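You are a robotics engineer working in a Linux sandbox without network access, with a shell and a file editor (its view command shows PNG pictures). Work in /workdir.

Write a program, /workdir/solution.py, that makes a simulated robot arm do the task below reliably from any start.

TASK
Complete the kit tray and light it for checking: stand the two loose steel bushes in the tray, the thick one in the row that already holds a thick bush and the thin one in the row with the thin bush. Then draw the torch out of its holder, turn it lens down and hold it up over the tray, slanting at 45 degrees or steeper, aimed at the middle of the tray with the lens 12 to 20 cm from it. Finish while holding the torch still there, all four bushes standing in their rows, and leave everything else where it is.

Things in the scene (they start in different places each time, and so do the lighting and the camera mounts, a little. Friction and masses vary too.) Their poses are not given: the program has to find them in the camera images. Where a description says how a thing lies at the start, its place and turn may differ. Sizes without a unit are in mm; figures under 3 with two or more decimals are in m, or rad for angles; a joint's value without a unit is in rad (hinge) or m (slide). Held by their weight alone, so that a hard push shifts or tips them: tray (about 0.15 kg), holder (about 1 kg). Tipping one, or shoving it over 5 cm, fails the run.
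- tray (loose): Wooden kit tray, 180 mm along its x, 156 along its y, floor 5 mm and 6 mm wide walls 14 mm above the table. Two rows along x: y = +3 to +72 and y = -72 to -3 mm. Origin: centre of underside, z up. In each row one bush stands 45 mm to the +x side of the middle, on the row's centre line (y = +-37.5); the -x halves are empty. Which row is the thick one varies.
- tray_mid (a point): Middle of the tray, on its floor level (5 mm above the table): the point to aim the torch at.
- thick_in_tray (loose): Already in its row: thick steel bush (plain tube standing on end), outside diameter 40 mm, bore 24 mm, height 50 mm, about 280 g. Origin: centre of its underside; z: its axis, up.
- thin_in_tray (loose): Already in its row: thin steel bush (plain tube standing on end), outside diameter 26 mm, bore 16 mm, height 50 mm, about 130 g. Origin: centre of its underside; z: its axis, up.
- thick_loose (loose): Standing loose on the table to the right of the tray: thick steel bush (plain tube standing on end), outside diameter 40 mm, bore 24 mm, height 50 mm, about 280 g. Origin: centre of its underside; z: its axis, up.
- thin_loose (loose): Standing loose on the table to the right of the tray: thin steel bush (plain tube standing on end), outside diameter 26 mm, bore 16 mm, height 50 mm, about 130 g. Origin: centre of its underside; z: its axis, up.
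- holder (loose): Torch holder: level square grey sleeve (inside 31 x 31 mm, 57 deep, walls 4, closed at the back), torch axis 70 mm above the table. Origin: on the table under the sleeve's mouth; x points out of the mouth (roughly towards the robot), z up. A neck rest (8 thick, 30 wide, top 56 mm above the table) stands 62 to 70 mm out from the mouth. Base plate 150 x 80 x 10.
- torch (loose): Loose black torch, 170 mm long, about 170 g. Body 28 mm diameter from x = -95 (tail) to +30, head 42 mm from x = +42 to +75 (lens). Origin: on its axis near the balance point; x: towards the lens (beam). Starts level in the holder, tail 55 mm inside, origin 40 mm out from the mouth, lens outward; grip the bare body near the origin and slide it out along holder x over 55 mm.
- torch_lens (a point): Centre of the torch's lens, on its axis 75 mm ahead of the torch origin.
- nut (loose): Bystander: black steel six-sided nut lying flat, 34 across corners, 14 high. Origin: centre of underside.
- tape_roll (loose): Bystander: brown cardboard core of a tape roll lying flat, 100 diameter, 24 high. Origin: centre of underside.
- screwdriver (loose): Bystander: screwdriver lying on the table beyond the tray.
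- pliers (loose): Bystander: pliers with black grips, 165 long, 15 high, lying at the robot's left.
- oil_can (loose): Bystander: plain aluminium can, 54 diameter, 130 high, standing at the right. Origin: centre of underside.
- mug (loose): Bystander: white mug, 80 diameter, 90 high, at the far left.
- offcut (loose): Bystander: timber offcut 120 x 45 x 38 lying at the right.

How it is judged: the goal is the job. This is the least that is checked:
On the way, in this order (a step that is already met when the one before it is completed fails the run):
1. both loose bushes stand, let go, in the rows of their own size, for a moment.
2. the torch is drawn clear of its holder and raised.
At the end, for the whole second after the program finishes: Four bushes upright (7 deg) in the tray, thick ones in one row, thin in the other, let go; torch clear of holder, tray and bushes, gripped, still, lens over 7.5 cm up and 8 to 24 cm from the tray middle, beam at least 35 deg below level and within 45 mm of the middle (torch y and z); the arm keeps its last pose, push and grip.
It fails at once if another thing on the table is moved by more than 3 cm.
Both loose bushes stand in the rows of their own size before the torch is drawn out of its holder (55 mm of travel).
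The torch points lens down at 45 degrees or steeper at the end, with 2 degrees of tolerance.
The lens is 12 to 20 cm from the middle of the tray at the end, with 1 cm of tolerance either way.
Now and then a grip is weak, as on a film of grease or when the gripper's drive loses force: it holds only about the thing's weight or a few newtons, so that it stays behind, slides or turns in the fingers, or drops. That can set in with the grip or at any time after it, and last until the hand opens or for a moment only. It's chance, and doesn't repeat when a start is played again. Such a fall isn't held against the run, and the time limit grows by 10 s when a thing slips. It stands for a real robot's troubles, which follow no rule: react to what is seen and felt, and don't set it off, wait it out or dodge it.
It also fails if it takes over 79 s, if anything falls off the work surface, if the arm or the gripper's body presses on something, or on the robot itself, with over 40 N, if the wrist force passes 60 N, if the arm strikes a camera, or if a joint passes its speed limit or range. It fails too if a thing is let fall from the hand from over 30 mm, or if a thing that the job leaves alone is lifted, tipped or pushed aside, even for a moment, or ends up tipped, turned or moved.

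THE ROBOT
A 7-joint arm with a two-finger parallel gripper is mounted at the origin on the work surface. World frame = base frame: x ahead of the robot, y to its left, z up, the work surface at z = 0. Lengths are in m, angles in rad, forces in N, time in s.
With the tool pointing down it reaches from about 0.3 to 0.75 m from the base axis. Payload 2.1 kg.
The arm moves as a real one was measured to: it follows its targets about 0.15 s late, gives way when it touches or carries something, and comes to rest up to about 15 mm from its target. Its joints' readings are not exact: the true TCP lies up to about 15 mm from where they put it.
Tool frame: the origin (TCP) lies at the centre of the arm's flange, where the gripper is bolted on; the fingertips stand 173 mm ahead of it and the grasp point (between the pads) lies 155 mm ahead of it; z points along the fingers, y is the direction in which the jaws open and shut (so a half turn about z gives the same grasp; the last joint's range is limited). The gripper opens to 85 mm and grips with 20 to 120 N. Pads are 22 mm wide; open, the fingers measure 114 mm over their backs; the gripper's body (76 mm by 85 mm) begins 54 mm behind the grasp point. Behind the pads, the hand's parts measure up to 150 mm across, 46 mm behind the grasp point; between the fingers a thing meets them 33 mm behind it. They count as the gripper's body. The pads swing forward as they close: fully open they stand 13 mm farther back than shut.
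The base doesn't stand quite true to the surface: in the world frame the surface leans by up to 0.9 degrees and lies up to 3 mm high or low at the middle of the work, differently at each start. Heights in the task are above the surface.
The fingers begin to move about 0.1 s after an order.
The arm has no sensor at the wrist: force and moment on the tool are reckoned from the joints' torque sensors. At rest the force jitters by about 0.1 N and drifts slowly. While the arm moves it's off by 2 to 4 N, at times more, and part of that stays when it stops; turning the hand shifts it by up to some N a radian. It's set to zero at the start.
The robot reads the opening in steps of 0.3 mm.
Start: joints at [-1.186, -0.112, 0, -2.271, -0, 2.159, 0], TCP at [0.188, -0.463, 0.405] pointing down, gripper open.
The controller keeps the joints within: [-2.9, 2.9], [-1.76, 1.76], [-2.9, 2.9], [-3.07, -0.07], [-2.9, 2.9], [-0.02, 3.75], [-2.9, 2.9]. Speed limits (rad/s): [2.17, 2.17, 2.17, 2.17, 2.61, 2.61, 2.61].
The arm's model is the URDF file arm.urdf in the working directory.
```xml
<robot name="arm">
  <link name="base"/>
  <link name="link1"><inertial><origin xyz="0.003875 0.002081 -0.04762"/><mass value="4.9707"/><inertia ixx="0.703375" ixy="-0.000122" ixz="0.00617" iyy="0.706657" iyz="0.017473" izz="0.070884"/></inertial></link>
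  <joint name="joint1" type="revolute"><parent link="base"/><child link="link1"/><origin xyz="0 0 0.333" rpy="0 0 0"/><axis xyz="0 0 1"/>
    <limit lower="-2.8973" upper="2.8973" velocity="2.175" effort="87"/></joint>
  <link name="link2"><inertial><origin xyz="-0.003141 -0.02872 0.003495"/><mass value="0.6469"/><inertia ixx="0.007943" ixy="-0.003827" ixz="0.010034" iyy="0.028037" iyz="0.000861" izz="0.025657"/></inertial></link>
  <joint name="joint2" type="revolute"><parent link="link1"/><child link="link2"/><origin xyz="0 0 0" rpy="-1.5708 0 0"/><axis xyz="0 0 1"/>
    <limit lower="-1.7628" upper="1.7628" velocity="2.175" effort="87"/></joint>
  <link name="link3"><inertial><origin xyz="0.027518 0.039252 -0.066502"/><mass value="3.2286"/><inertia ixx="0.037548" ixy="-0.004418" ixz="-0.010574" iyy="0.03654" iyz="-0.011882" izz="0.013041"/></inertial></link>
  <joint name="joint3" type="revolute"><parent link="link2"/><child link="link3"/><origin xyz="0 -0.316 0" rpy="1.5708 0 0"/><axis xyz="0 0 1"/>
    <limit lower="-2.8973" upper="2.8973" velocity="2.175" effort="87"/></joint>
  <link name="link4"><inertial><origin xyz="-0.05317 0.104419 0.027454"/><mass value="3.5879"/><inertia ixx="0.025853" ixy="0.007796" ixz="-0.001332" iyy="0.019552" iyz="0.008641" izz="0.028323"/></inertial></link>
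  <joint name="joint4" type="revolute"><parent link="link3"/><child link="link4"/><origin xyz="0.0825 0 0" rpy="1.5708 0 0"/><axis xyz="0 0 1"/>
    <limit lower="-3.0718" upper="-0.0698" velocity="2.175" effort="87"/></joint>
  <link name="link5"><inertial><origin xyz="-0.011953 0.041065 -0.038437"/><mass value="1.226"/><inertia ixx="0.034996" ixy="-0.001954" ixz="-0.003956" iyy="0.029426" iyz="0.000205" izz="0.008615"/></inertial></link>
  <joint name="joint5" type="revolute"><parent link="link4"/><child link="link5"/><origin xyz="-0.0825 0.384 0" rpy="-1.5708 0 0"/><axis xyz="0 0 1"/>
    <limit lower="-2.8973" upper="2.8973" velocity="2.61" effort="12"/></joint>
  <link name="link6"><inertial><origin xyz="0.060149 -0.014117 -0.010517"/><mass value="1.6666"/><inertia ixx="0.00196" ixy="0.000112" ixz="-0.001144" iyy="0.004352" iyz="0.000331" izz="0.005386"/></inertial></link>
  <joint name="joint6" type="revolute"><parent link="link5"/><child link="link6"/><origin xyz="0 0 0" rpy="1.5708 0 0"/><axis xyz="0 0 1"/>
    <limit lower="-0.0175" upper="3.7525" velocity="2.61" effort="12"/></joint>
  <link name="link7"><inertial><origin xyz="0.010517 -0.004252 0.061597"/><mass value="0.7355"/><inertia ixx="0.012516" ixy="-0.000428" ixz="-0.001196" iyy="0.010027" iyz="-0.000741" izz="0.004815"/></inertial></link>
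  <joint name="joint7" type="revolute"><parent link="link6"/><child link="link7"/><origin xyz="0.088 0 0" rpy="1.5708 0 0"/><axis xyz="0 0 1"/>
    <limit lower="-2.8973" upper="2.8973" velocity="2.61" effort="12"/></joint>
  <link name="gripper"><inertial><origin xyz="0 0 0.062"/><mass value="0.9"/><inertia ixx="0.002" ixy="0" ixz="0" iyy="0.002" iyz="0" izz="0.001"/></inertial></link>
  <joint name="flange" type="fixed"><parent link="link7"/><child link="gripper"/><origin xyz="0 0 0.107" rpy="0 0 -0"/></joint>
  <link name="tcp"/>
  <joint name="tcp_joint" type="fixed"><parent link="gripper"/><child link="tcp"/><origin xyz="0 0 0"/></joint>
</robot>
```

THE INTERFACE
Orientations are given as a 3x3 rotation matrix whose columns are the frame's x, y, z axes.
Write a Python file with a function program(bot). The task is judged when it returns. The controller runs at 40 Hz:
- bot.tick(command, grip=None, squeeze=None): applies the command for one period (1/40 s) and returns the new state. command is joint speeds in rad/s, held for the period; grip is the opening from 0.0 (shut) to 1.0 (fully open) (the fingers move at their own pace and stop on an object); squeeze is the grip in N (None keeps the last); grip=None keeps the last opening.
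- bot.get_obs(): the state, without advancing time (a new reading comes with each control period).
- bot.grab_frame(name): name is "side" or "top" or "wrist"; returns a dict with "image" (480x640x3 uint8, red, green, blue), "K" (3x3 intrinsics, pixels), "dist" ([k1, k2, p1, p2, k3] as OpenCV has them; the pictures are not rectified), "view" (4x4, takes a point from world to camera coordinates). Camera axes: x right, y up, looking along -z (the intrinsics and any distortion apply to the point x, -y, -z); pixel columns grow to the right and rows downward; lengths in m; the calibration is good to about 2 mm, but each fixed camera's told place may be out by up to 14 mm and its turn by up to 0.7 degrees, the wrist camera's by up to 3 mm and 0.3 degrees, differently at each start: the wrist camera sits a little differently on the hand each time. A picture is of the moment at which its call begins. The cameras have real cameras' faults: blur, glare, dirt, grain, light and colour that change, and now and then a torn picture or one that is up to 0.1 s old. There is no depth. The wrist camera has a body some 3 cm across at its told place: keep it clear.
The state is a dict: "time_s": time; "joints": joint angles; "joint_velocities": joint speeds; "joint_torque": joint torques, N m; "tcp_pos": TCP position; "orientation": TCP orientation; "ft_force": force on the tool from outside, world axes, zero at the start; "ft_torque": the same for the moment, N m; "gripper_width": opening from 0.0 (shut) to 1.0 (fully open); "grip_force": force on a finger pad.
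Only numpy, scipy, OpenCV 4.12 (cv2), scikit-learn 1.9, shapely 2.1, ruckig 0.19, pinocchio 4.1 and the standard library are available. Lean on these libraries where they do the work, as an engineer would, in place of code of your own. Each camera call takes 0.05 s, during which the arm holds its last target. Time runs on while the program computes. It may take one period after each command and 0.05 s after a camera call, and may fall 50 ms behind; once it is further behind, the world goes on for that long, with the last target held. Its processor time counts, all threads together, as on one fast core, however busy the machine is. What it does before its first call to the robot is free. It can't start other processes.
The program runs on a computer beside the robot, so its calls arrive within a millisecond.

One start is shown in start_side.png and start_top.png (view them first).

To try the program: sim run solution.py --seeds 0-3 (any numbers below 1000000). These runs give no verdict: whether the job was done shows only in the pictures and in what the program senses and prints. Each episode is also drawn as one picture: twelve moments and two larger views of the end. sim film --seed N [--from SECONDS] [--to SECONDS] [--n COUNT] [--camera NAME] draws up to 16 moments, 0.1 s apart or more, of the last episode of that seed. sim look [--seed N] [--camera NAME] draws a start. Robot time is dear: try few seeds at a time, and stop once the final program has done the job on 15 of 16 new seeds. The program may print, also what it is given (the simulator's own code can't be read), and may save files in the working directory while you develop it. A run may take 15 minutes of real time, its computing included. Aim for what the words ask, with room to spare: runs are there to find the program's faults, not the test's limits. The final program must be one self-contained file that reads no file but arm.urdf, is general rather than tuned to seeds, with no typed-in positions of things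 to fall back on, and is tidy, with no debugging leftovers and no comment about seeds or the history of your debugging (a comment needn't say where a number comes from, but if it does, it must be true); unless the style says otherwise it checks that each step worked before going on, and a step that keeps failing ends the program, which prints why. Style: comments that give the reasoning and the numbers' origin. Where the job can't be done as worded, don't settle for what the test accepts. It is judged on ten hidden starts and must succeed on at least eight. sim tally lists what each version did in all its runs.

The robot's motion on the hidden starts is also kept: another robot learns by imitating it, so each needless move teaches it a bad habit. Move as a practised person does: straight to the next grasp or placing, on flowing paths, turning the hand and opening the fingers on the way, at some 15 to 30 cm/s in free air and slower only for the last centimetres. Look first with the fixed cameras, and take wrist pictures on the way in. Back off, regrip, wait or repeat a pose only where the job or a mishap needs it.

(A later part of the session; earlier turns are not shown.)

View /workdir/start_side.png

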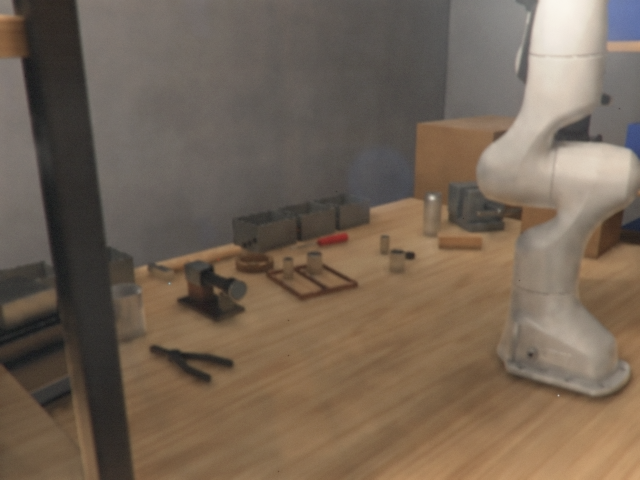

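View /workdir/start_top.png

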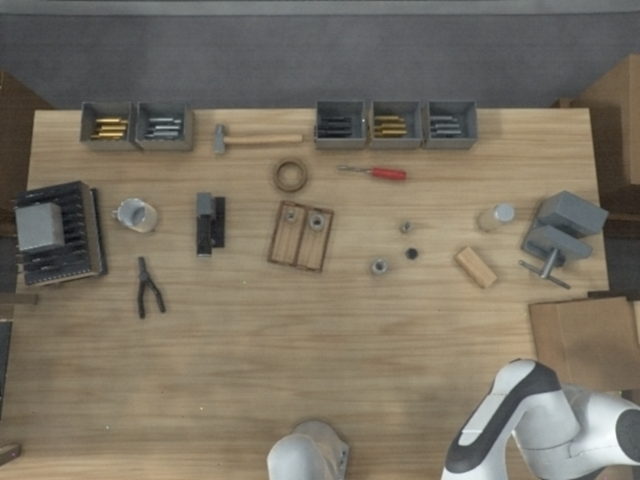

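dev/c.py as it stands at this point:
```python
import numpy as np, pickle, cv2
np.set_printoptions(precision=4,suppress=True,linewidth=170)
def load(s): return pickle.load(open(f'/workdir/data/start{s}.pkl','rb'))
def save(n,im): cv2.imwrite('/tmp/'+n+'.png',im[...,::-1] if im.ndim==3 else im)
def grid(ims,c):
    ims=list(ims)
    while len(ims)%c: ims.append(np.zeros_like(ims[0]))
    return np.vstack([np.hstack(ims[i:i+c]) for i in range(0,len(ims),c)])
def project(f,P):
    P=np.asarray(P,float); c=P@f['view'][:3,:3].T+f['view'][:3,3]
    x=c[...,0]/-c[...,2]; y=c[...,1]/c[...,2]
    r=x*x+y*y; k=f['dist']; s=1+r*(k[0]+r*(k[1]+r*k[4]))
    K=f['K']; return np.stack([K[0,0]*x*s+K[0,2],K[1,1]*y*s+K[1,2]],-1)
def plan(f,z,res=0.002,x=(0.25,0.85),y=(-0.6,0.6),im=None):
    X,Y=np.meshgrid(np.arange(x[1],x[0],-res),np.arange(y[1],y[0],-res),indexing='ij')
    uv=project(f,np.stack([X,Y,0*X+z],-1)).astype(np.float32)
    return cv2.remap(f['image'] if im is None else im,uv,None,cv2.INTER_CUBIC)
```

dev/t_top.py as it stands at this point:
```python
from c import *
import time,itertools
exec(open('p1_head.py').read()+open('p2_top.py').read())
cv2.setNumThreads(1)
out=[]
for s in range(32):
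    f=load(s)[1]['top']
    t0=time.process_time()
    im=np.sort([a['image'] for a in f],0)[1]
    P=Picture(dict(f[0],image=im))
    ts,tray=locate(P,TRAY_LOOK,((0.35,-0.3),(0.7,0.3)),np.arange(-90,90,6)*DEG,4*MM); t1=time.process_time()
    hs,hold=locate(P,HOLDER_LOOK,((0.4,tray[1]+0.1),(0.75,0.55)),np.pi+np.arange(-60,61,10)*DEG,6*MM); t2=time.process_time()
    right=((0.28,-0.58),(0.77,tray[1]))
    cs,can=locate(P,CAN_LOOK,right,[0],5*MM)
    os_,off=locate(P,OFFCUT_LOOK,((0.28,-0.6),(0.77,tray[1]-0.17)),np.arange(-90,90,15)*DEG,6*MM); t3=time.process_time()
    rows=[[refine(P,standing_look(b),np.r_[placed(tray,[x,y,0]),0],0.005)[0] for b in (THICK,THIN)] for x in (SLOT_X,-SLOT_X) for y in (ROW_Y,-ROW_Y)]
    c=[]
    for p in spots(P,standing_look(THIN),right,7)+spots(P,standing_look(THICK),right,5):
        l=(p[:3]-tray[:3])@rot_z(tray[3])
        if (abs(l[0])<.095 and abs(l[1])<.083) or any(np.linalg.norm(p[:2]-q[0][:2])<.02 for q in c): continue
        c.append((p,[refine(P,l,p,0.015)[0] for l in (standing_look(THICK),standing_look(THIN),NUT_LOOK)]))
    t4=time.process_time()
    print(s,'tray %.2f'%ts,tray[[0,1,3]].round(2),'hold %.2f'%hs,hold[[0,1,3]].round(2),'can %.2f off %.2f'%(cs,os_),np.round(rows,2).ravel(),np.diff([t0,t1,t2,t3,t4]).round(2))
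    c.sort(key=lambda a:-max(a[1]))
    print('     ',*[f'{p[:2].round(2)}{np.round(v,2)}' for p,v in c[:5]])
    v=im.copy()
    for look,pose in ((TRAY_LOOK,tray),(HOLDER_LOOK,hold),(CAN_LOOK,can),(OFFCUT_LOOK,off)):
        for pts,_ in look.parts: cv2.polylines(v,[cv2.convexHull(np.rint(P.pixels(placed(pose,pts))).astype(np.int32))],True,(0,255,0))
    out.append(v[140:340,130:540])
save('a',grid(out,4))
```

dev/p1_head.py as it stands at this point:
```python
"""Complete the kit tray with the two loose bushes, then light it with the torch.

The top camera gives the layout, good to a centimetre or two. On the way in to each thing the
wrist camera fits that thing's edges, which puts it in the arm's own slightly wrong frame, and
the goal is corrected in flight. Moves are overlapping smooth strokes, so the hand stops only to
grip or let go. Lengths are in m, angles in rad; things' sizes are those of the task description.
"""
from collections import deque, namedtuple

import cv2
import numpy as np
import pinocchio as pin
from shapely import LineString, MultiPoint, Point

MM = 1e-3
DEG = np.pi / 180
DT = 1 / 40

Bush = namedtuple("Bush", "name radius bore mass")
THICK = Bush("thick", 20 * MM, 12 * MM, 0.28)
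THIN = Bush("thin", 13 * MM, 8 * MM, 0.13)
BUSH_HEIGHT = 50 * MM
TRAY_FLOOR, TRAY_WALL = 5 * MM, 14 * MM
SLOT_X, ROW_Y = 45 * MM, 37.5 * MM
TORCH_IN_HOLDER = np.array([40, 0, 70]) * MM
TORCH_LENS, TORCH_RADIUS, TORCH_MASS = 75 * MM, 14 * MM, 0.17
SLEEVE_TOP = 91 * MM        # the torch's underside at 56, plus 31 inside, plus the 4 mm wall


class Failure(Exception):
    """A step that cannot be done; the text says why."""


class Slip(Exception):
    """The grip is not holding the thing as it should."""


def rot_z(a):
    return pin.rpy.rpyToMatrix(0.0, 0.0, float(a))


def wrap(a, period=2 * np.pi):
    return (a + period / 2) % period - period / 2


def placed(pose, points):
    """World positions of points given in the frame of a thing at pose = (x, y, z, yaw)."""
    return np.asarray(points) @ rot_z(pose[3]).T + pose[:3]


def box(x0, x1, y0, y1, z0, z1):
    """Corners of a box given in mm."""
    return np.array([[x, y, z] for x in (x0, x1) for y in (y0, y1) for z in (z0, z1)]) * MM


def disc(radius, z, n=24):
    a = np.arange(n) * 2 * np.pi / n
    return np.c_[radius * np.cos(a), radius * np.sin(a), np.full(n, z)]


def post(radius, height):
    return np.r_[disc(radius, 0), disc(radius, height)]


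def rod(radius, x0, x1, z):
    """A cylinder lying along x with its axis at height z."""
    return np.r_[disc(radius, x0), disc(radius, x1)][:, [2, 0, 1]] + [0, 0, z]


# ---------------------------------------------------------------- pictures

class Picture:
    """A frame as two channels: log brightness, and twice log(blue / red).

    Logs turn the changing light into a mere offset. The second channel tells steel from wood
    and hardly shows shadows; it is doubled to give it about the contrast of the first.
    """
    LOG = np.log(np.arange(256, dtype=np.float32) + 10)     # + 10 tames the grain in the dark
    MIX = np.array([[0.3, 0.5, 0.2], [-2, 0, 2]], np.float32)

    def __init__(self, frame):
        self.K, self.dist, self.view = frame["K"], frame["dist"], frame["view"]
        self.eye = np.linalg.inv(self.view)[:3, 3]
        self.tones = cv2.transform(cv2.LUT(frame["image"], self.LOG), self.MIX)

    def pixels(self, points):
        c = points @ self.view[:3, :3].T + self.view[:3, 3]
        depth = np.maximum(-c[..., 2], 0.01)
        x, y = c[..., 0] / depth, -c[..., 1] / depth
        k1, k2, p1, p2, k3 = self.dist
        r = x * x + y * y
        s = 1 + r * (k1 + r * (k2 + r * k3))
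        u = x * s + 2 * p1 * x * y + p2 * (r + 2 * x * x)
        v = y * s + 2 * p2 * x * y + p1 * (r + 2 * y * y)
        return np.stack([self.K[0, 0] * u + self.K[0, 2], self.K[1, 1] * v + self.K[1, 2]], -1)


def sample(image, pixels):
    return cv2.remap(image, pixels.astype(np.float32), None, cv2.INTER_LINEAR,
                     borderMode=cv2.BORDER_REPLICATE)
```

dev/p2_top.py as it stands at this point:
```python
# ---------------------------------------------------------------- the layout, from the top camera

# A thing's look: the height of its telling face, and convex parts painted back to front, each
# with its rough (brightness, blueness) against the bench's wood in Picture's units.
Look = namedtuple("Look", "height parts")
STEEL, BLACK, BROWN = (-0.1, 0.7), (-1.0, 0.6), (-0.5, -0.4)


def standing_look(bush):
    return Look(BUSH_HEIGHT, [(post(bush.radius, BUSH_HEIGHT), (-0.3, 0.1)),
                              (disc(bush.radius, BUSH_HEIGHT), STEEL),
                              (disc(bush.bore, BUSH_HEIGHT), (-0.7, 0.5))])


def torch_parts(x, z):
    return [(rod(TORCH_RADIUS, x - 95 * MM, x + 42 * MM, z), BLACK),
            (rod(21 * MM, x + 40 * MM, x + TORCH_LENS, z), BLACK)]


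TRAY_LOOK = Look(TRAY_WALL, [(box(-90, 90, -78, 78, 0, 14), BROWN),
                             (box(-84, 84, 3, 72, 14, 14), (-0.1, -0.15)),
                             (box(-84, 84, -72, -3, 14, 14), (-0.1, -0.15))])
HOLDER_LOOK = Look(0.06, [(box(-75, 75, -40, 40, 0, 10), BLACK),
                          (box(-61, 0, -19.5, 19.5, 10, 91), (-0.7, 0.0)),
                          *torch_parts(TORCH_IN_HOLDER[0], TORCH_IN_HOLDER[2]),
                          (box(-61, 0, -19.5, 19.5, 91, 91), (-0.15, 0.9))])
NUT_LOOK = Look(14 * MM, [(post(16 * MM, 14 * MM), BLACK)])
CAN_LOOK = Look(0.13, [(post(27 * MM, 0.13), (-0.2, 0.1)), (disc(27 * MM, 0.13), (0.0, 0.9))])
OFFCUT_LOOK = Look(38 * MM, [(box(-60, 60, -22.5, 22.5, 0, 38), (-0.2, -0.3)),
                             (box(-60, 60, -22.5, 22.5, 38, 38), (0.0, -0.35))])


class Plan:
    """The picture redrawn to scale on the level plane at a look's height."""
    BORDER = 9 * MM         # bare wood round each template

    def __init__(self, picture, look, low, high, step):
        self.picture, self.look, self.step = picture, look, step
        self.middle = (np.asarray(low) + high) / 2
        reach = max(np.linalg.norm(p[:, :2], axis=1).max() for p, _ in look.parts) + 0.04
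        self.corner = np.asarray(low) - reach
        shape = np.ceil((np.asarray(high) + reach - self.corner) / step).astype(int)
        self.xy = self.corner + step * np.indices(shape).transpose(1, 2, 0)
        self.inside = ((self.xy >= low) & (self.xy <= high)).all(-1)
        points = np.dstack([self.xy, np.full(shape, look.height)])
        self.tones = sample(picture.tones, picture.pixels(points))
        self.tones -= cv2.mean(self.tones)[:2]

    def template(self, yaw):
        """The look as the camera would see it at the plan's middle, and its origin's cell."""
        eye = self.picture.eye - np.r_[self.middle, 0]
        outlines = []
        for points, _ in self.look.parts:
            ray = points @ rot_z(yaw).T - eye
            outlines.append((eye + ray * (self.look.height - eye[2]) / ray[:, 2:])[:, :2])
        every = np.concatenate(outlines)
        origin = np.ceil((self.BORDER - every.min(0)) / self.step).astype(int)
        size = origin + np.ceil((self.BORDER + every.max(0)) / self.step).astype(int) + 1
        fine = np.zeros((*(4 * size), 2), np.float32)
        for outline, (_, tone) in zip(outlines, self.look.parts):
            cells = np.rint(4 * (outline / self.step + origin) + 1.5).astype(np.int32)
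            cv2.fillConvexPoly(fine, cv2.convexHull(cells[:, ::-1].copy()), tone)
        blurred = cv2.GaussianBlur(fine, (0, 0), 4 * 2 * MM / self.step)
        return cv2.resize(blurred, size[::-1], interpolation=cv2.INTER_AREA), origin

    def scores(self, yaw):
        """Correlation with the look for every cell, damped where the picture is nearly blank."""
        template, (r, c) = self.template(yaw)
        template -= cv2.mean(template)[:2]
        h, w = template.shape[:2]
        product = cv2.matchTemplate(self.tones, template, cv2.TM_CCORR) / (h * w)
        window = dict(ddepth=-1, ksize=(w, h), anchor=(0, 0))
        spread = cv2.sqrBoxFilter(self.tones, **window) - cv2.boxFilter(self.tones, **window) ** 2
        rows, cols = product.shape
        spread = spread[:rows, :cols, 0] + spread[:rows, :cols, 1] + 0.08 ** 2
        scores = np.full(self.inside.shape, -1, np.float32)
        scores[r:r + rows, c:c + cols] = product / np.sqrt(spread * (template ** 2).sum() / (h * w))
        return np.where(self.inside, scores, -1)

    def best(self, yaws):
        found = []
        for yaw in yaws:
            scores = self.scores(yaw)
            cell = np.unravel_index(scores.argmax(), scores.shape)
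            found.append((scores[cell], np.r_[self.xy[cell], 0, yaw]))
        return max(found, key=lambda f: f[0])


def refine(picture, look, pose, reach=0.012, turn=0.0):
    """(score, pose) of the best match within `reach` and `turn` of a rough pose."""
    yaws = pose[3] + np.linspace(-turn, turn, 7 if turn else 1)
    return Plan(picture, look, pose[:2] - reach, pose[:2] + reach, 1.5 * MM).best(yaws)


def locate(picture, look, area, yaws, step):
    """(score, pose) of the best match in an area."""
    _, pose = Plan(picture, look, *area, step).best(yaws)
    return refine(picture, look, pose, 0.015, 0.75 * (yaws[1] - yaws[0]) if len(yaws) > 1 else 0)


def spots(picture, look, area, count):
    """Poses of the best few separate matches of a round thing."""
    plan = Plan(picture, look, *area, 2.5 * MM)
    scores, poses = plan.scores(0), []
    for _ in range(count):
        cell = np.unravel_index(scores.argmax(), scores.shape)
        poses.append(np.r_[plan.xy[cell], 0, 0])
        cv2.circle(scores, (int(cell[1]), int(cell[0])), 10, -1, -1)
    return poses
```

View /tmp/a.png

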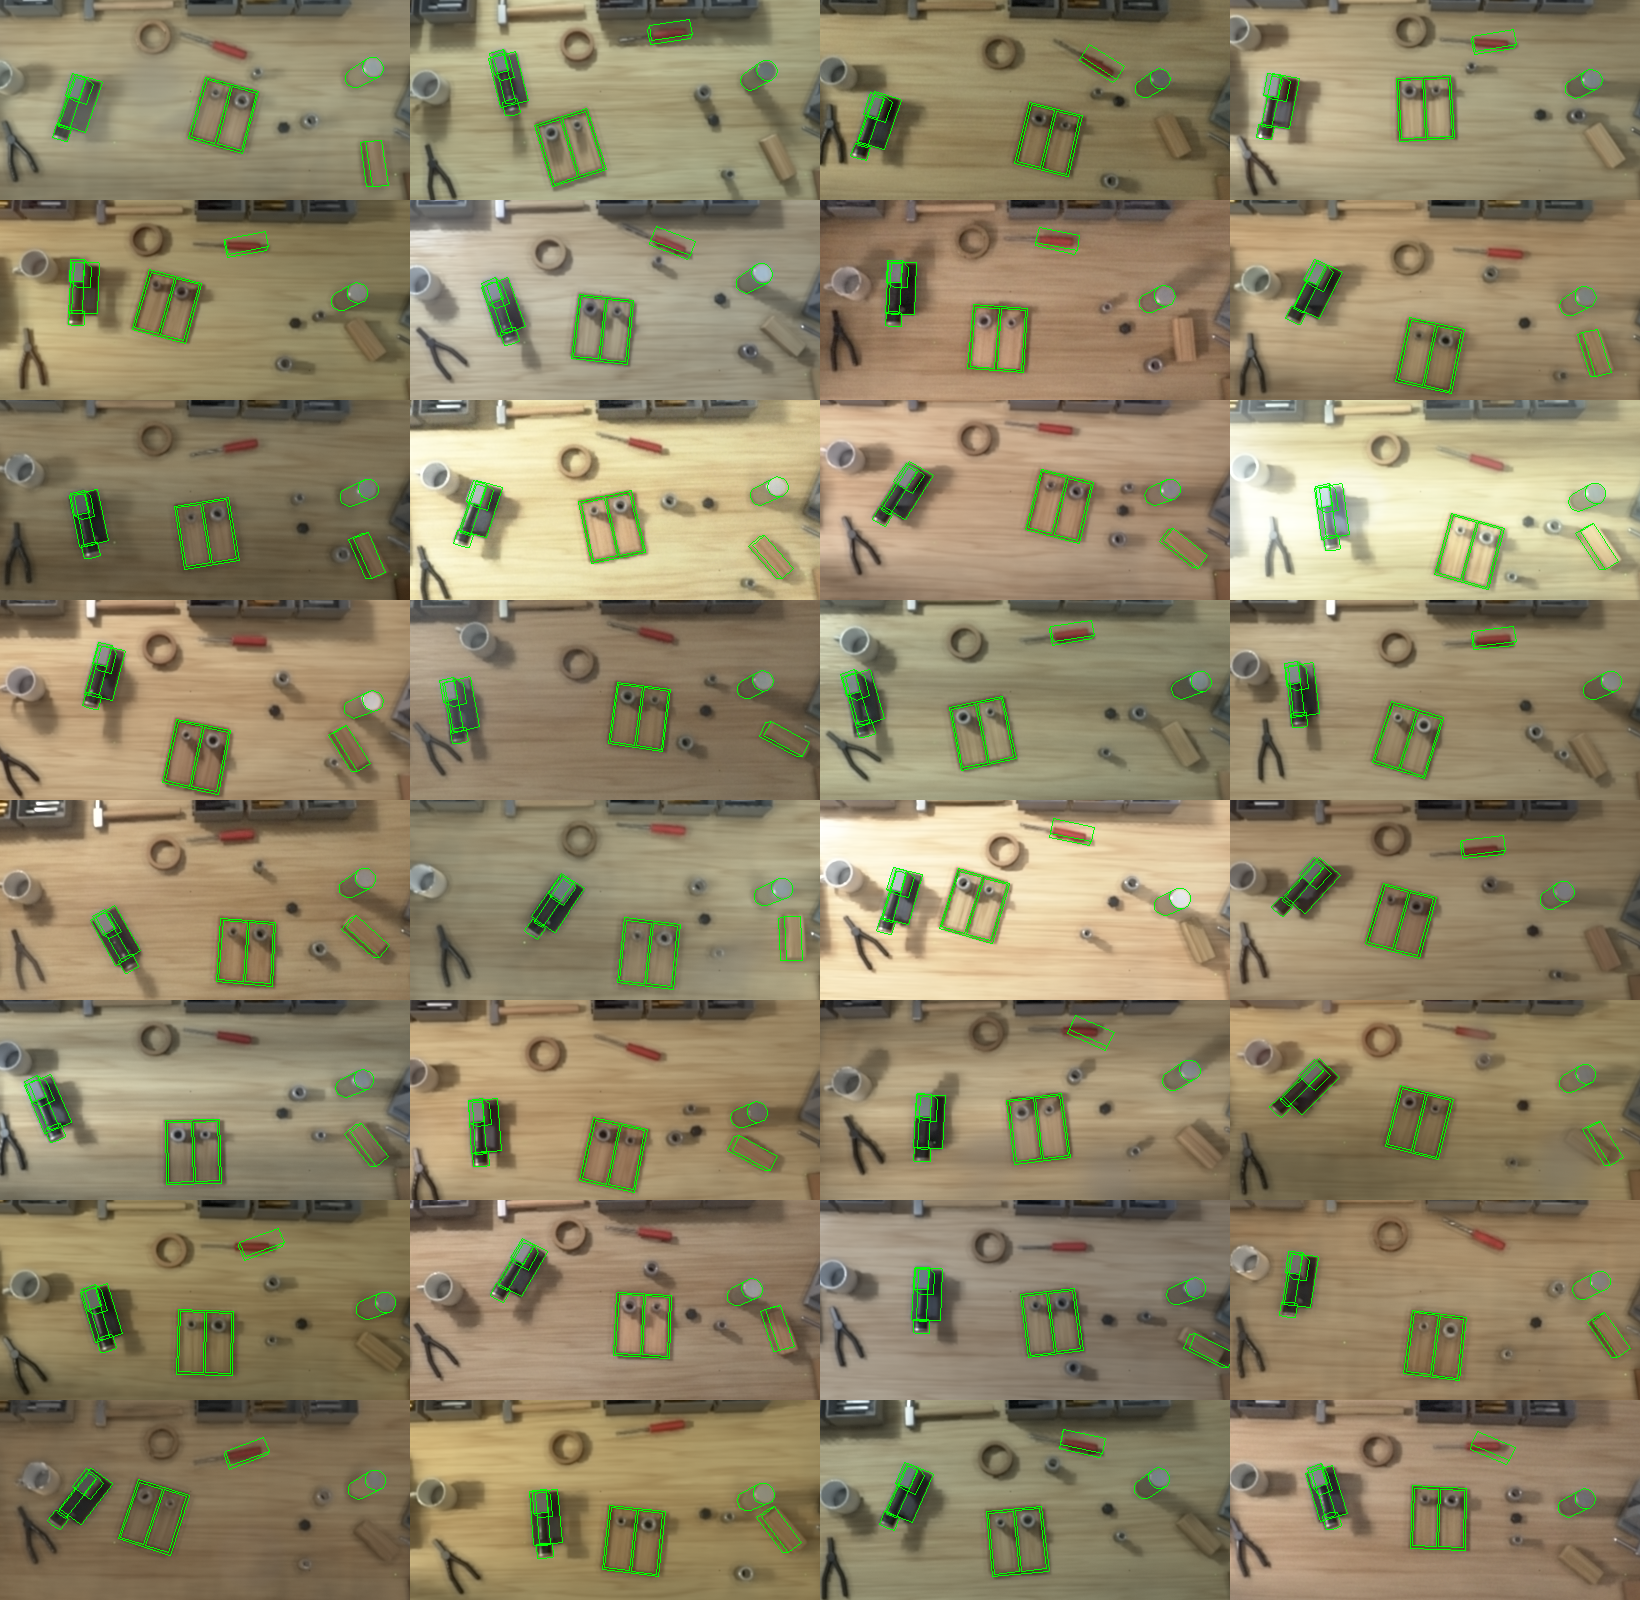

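```bash
cd /workdir/dev; python3 - <<'E'
s=open('p1_head.py').read()
s=s.replace('''    """A frame as two channels: log brightness, and twice log(blue / red).

    Logs turn the changing light into a mere offset. The second channel tells steel from wood
    and hardly shows shadows; it is doubled to give it about the contrast of the first.
    """''','''    """A frame as three tones: log brightness, blueness log(B / R) and redness log(R B / G^2).

    Logs turn the changing light into a mere offset. The colour tones hardly show shadows:
    blueness tells steel from wood, redness one wood from another. Both are scaled up to about
    the contrast of the brightness.
    """''').replace('[-2, 0, 2]], np','[-2, 0, 2], [2, -4, 2]], np')
open('p1_head.py','w').write(s)
s=open('p2_top.py').read()
s=s.replace('cv2.mean(self.tones)[:2]','cv2.mean(self.tones)[:3]').replace('cv2.mean(template)[:2]','cv2.mean(template)[:3]').replace('(*(4 * size), 2)','(*(4 * size), 3)').replace('spread[:rows, :cols, 0] + spread[:rows, :cols, 1] +','spread[:rows, :cols] @ np.ones(3, np.float32) +')
open('p2_top.py','w').write(s)
E
cat > t_tone.py <<'E'
from c import *
import time,itertools
exec(open('p1_head.py').read()+open('p2_top.py').read())
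DRIVER=Look(0.011,[(rod(0.011,-0.045,0.045,0.011),(-0.5,-1,1.5))])
acc={}
def tones(name,P,look,pose):
    pl=Plan(P,look,pose[:2]-1e-4,pose[:2]+1e-4,1.5*MM)
    B=[]
    for i in range(len(look.parts)):
        pl.look=Look(look.height,[(p,(float(j==i),0,0)) for j,(p,_) in enumerate(look.parts)])
        T,o=pl.template(pose[3]); B.append(T[...,0].ravel())
    xy=pose[:2]+1.5*MM*(np.indices(T.shape[:2]).transpose(1,2,0)-o)
    Y=sample(P.tones,P.pixels(np.dstack([xy,np.full(T.shape[:2],look.height)]))).reshape(-1,3)
    acc.setdefault(name,[]).append(np.linalg.lstsq(np.c_[np.array(B).T,np.ones(len(Y))],Y,rcond=None)[0][:-1])
for s in range(32):
    f=load(s)[1]['top']
    P=Picture(dict(f[0],image=np.sort([a['image'] for a in f],0)[1]))
    ts,tray=locate(P,TRAY_LOOK,((0.35,-0.3),(0.7,0.3)),np.arange(-30,30,6)*DEG,4*MM); tones('tray',P,TRAY_LOOK,tray)
    hs,hold=locate(P,HOLDER_LOOK,((0.4,tray[1]+0.1),(0.75,0.55)),np.pi+np.arange(-60,61,10)*DEG,6*MM); tones('hold',P,HOLDER_LOOK,hold)
    right=((0.28,-0.58),(0.77,tray[1]-0.1))
    tones('can',P,CAN_LOOK,locate(P,CAN_LOOK,right,[0],5*MM)[1])
    tones('off',P,OFFCUT_LOOK,locate(P,OFFCUT_LOOK,((0.35,-0.6),(0.55,-0.4)),np.arange(-90,90,15)*DEG,6*MM)[1])
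    tones('drv',P,DRIVER,locate(P,DRIVER,((0.6,-0.4),(0.8,0.1)),np.arange(-90,90,15)*DEG,6*MM)[1])
    c=[]
    right=((0.28,-0.46),(0.72,tray[1]-0.03))
    for p in spots(P,standing_look(THIN),right,7)+spots(P,standing_look(THICK),right,5):
        l=(p[:3]-tray[:3])@rot_z(tray[3])
        if (abs(l[0])<.095 and abs(l[1])<.083) or any(np.linalg.norm(p[:2]-q[0][:2])<.02 for q in c): continue
        c.append((p,[refine(P,l,p,0.015) for l in (standing_look(THICK),standing_look(THIN),NUT_LOOK)]))
    b=max(itertools.permutations(c,3),key=lambda t:sum(t[i][1][i][0] for i in range(3)))
    for i,(n,l) in enumerate(zip(('thick','thin','nut'),(standing_look(THICK),standing_look(THIN),NUT_LOOK))): tones(n,P,l,b[i][1][i][1])
for k,v in acc.items(): print(k); print(np.c_[np.median(v,0),np.std(v,0)].round(2))
E
python3 t_tone.py
```

```text
tray
[[-0.52 -0.35  0.05  0.09  0.08  0.06]
 [-0.12 -0.06  0.07  0.09  0.07  0.08]
 [-0.14 -0.06  0.06  0.09  0.05  0.07]]
hold
[[-0.8   0.45  0.16  0.16  0.15  0.1 ]
 [-0.79  0.27  0.24  0.18  0.24  0.14]
 [-0.76  0.55  0.19  0.12  0.16  0.1 ]
 [-0.58  0.31  0.1   0.1   0.14  0.07]
 [-0.02  0.64  0.15  0.09  0.08  0.09]]
can
[[-0.15  0.08  0.02  0.09  0.04  0.03]
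 [ 0.1   0.58  0.16  0.13  0.05  0.06]]
off
[[-0.14 -0.21 -0.02  0.09  0.07  0.04]
 [-0.02 -0.15  0.04  0.06  0.04  0.07]]
drv
[[-0.39 -0.78  1.13  0.11  0.12  0.12]]
thick
[[-0.26  0.02  0.01  0.08  0.05  0.04]
 [-0.03  0.39  0.16  0.09  0.07  0.05]
 [-0.53  0.31  0.11  0.11  0.09  0.08]]
thin
[[-0.25  0.03  0.    0.1   0.05  0.03]
 [-0.03  0.35  0.14  0.1   0.07  0.04]
 [-0.46  0.27  0.08  0.12  0.09  0.06]]
nut
[[-0.69  0.2   0.06  0.07  0.09  0.05]]
```

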